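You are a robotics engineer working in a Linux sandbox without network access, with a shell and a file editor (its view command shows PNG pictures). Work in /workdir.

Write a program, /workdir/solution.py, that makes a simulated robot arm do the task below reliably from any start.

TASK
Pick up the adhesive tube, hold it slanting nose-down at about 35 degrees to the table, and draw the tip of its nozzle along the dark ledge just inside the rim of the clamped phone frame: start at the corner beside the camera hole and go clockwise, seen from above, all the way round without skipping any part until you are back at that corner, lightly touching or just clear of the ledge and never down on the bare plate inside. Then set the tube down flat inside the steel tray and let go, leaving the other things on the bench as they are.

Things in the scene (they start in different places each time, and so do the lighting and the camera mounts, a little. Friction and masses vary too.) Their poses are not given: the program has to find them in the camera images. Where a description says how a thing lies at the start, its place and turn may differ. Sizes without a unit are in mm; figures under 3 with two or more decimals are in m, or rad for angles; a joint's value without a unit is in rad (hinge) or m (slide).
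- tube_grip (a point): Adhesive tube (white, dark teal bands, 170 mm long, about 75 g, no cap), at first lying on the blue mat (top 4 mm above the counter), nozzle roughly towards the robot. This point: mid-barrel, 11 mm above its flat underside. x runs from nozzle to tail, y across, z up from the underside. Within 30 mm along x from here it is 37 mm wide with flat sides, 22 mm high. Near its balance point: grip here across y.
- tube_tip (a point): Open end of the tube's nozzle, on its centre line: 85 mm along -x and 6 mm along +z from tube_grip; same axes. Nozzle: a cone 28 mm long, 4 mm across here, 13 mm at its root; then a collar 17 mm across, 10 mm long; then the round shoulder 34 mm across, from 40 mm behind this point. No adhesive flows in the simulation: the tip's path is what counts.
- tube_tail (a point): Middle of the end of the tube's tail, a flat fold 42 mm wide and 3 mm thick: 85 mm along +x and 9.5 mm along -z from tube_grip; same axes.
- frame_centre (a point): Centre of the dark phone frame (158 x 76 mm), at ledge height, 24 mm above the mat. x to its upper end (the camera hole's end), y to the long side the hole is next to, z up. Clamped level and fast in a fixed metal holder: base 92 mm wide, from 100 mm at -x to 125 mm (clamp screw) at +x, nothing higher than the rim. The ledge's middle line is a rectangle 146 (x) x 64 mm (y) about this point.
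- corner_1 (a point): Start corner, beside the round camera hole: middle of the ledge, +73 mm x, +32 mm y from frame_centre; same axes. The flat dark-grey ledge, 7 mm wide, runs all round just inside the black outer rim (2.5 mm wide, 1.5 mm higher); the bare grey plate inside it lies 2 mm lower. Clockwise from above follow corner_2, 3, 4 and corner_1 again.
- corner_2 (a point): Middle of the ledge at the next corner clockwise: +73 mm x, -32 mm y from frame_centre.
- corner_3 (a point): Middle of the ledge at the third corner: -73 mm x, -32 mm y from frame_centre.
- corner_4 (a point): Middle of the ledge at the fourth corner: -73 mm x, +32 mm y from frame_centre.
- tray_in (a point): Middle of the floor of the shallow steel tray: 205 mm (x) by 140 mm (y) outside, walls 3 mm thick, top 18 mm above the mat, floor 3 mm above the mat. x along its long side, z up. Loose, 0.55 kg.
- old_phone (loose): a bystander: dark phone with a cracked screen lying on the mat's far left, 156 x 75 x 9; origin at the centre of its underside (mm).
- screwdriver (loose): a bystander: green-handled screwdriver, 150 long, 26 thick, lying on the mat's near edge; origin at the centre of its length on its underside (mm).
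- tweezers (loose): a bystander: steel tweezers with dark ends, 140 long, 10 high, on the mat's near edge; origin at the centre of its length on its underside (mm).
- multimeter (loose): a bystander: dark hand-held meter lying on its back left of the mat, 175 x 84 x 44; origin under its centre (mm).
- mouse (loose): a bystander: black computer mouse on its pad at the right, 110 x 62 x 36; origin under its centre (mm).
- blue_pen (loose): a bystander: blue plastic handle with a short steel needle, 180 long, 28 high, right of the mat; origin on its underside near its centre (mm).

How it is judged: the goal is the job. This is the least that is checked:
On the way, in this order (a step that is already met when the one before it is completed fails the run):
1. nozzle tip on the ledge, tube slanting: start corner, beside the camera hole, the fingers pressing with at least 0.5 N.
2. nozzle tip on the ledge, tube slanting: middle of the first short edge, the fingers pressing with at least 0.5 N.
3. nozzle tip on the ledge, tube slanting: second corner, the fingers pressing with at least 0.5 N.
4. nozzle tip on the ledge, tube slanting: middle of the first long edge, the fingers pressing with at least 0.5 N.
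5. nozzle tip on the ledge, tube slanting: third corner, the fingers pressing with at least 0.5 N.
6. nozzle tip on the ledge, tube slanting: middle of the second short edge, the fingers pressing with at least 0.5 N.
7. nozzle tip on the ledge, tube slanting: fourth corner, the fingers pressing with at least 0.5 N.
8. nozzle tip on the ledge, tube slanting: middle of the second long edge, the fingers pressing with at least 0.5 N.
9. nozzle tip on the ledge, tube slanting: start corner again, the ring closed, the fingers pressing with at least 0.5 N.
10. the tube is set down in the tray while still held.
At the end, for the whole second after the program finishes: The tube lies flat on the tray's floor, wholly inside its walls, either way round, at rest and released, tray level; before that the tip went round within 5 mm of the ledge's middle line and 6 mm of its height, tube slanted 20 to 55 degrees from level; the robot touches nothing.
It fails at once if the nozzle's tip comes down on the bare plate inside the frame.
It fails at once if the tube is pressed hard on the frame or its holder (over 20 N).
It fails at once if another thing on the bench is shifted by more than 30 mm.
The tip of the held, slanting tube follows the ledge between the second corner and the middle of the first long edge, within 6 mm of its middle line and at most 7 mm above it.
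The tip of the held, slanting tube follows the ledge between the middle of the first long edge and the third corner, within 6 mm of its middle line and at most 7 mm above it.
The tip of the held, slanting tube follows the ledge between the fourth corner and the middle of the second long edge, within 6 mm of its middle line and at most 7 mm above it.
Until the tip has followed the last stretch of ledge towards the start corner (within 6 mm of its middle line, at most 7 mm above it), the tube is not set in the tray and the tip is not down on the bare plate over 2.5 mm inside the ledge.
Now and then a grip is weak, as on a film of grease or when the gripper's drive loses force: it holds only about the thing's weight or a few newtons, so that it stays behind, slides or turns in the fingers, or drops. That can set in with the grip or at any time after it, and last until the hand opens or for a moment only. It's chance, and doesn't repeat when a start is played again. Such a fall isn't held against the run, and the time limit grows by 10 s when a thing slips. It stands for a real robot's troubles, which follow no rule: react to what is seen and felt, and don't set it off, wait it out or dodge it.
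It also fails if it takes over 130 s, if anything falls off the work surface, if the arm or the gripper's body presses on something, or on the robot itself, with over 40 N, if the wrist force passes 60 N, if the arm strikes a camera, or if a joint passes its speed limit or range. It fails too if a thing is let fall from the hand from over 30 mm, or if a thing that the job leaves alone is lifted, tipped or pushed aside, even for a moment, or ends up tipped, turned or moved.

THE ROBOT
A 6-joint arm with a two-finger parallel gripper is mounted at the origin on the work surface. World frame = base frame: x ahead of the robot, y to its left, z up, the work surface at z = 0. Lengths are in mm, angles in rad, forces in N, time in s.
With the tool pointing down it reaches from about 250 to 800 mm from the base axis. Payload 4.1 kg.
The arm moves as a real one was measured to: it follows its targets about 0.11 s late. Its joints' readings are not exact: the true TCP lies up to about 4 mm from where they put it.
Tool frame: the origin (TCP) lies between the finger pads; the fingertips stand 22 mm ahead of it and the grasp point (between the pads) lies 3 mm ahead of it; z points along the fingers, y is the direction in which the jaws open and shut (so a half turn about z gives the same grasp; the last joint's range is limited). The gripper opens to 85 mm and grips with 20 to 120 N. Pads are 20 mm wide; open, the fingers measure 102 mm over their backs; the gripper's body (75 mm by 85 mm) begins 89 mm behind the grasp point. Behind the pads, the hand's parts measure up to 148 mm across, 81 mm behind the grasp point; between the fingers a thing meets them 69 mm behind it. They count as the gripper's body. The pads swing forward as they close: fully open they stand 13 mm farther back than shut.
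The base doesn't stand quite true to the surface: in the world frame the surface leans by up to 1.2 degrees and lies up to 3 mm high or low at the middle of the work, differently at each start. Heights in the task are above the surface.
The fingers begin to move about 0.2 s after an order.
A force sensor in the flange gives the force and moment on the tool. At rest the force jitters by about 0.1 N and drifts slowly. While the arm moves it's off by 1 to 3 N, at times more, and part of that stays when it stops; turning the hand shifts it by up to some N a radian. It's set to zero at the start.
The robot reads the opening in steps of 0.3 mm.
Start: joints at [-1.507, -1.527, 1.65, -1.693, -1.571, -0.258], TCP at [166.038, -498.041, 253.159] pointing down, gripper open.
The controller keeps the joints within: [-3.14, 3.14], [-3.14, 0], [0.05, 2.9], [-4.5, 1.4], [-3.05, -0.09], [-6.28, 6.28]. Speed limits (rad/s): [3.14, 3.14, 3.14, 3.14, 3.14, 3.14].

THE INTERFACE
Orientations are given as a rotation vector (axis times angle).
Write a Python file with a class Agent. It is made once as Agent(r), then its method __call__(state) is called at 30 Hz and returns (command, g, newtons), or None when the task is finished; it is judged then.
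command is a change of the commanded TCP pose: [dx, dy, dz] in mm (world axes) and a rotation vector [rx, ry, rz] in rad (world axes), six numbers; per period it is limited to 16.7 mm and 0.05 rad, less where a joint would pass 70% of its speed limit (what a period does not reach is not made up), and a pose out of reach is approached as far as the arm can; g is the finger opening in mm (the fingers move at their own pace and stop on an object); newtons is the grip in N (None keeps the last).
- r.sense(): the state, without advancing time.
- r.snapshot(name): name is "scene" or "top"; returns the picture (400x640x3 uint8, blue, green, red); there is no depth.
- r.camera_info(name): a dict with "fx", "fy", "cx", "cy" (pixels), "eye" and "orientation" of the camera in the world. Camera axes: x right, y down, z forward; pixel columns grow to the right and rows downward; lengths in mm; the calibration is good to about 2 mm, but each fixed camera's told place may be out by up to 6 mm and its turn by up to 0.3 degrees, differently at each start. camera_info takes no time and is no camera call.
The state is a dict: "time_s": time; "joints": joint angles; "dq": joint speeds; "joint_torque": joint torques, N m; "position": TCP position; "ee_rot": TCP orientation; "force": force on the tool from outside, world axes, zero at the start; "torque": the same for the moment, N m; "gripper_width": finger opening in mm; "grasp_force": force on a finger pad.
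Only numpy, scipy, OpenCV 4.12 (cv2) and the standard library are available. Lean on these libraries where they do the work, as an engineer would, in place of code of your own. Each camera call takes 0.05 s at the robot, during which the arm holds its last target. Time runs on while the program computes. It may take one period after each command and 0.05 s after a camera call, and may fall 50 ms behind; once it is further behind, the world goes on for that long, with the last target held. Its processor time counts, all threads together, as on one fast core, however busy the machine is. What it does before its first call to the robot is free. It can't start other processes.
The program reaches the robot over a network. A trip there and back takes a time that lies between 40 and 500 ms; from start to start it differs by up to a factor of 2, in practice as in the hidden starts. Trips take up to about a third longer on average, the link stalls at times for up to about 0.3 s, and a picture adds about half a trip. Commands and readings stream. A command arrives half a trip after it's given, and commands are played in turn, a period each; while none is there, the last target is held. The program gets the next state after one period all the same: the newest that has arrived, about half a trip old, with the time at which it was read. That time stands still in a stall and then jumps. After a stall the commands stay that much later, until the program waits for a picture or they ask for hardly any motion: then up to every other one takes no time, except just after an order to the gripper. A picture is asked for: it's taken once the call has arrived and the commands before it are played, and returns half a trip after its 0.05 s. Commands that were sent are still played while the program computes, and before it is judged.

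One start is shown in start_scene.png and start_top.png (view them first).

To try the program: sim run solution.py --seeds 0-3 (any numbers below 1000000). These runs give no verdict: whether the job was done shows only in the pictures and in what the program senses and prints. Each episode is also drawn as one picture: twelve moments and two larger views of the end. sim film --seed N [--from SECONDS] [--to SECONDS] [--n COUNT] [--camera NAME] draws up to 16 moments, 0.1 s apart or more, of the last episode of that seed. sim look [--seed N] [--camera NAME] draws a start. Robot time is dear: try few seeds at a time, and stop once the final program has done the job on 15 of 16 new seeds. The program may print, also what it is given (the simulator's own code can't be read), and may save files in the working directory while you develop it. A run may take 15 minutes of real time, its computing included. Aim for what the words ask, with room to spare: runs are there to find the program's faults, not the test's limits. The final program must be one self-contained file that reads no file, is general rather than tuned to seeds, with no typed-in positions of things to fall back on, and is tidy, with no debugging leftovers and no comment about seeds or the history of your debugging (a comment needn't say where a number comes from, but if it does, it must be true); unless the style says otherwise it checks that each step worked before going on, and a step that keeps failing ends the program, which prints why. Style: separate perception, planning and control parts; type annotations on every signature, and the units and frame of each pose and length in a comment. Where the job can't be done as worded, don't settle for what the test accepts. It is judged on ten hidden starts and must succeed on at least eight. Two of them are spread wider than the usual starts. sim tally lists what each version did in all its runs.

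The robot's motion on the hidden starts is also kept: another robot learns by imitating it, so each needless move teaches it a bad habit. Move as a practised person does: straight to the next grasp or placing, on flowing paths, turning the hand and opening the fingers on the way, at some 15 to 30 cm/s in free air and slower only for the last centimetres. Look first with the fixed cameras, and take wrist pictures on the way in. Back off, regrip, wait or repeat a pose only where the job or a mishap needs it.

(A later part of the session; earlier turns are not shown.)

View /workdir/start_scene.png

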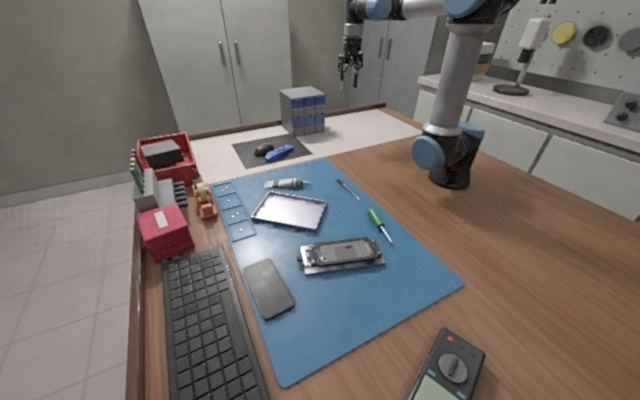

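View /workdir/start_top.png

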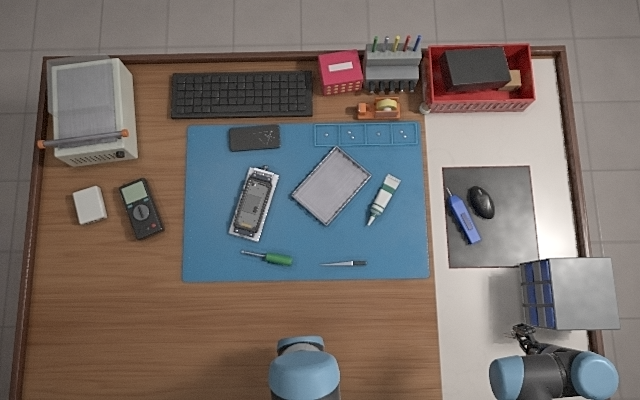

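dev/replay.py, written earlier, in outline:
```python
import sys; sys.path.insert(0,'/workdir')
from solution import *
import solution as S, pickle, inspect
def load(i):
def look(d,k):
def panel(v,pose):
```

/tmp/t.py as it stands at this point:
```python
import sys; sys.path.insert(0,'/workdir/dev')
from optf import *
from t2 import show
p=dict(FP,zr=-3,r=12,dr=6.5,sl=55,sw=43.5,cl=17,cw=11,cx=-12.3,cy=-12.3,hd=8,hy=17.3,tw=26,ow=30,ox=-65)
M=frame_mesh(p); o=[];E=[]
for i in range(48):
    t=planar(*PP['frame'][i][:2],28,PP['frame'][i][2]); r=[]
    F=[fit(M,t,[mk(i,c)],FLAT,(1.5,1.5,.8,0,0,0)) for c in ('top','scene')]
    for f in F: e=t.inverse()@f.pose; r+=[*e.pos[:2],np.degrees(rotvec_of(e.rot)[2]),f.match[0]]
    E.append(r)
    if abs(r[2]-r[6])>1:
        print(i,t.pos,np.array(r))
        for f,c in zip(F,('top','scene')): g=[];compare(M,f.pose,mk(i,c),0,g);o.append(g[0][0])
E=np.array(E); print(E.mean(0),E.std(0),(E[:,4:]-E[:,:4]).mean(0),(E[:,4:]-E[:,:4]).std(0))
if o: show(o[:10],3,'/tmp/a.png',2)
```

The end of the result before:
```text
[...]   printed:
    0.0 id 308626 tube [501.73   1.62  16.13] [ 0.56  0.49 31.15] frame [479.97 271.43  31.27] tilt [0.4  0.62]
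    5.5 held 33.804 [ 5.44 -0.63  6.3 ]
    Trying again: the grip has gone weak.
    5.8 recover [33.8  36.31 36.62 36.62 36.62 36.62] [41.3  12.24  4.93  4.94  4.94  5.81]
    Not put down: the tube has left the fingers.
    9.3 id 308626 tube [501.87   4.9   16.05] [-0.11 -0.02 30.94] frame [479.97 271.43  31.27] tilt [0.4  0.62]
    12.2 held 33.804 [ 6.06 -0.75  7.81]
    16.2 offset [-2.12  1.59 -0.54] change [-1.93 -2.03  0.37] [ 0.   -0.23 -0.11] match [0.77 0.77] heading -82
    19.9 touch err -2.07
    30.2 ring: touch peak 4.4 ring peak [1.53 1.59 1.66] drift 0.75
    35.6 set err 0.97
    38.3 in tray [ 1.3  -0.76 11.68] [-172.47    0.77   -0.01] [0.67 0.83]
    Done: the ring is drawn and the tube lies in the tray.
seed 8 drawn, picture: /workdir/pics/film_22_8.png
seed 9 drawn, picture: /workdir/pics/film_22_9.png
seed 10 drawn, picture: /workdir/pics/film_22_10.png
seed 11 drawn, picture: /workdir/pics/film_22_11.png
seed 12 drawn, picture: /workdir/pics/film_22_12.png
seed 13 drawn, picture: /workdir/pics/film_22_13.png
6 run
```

```bash
cd /workdir/dev; cat > /tmp/t.py <<'E'
import sys; sys.path.insert(0,'/workdir/dev')
from replay import *
o=[]
for i in (299420,287330,314079,253064,308626):
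    d=load(i); k=[l[0] for l in d['looks']].index('show'); tag,V,hand,hold=look(d,k); p=locate_held_tube(V,hold.tube_at(hand))
    o+=[panel(v,p) for v in V[::-1]]
show(o,5,'/tmp/a.png',2)
E
python3 /tmp/t.py
```

View /tmp/a.png

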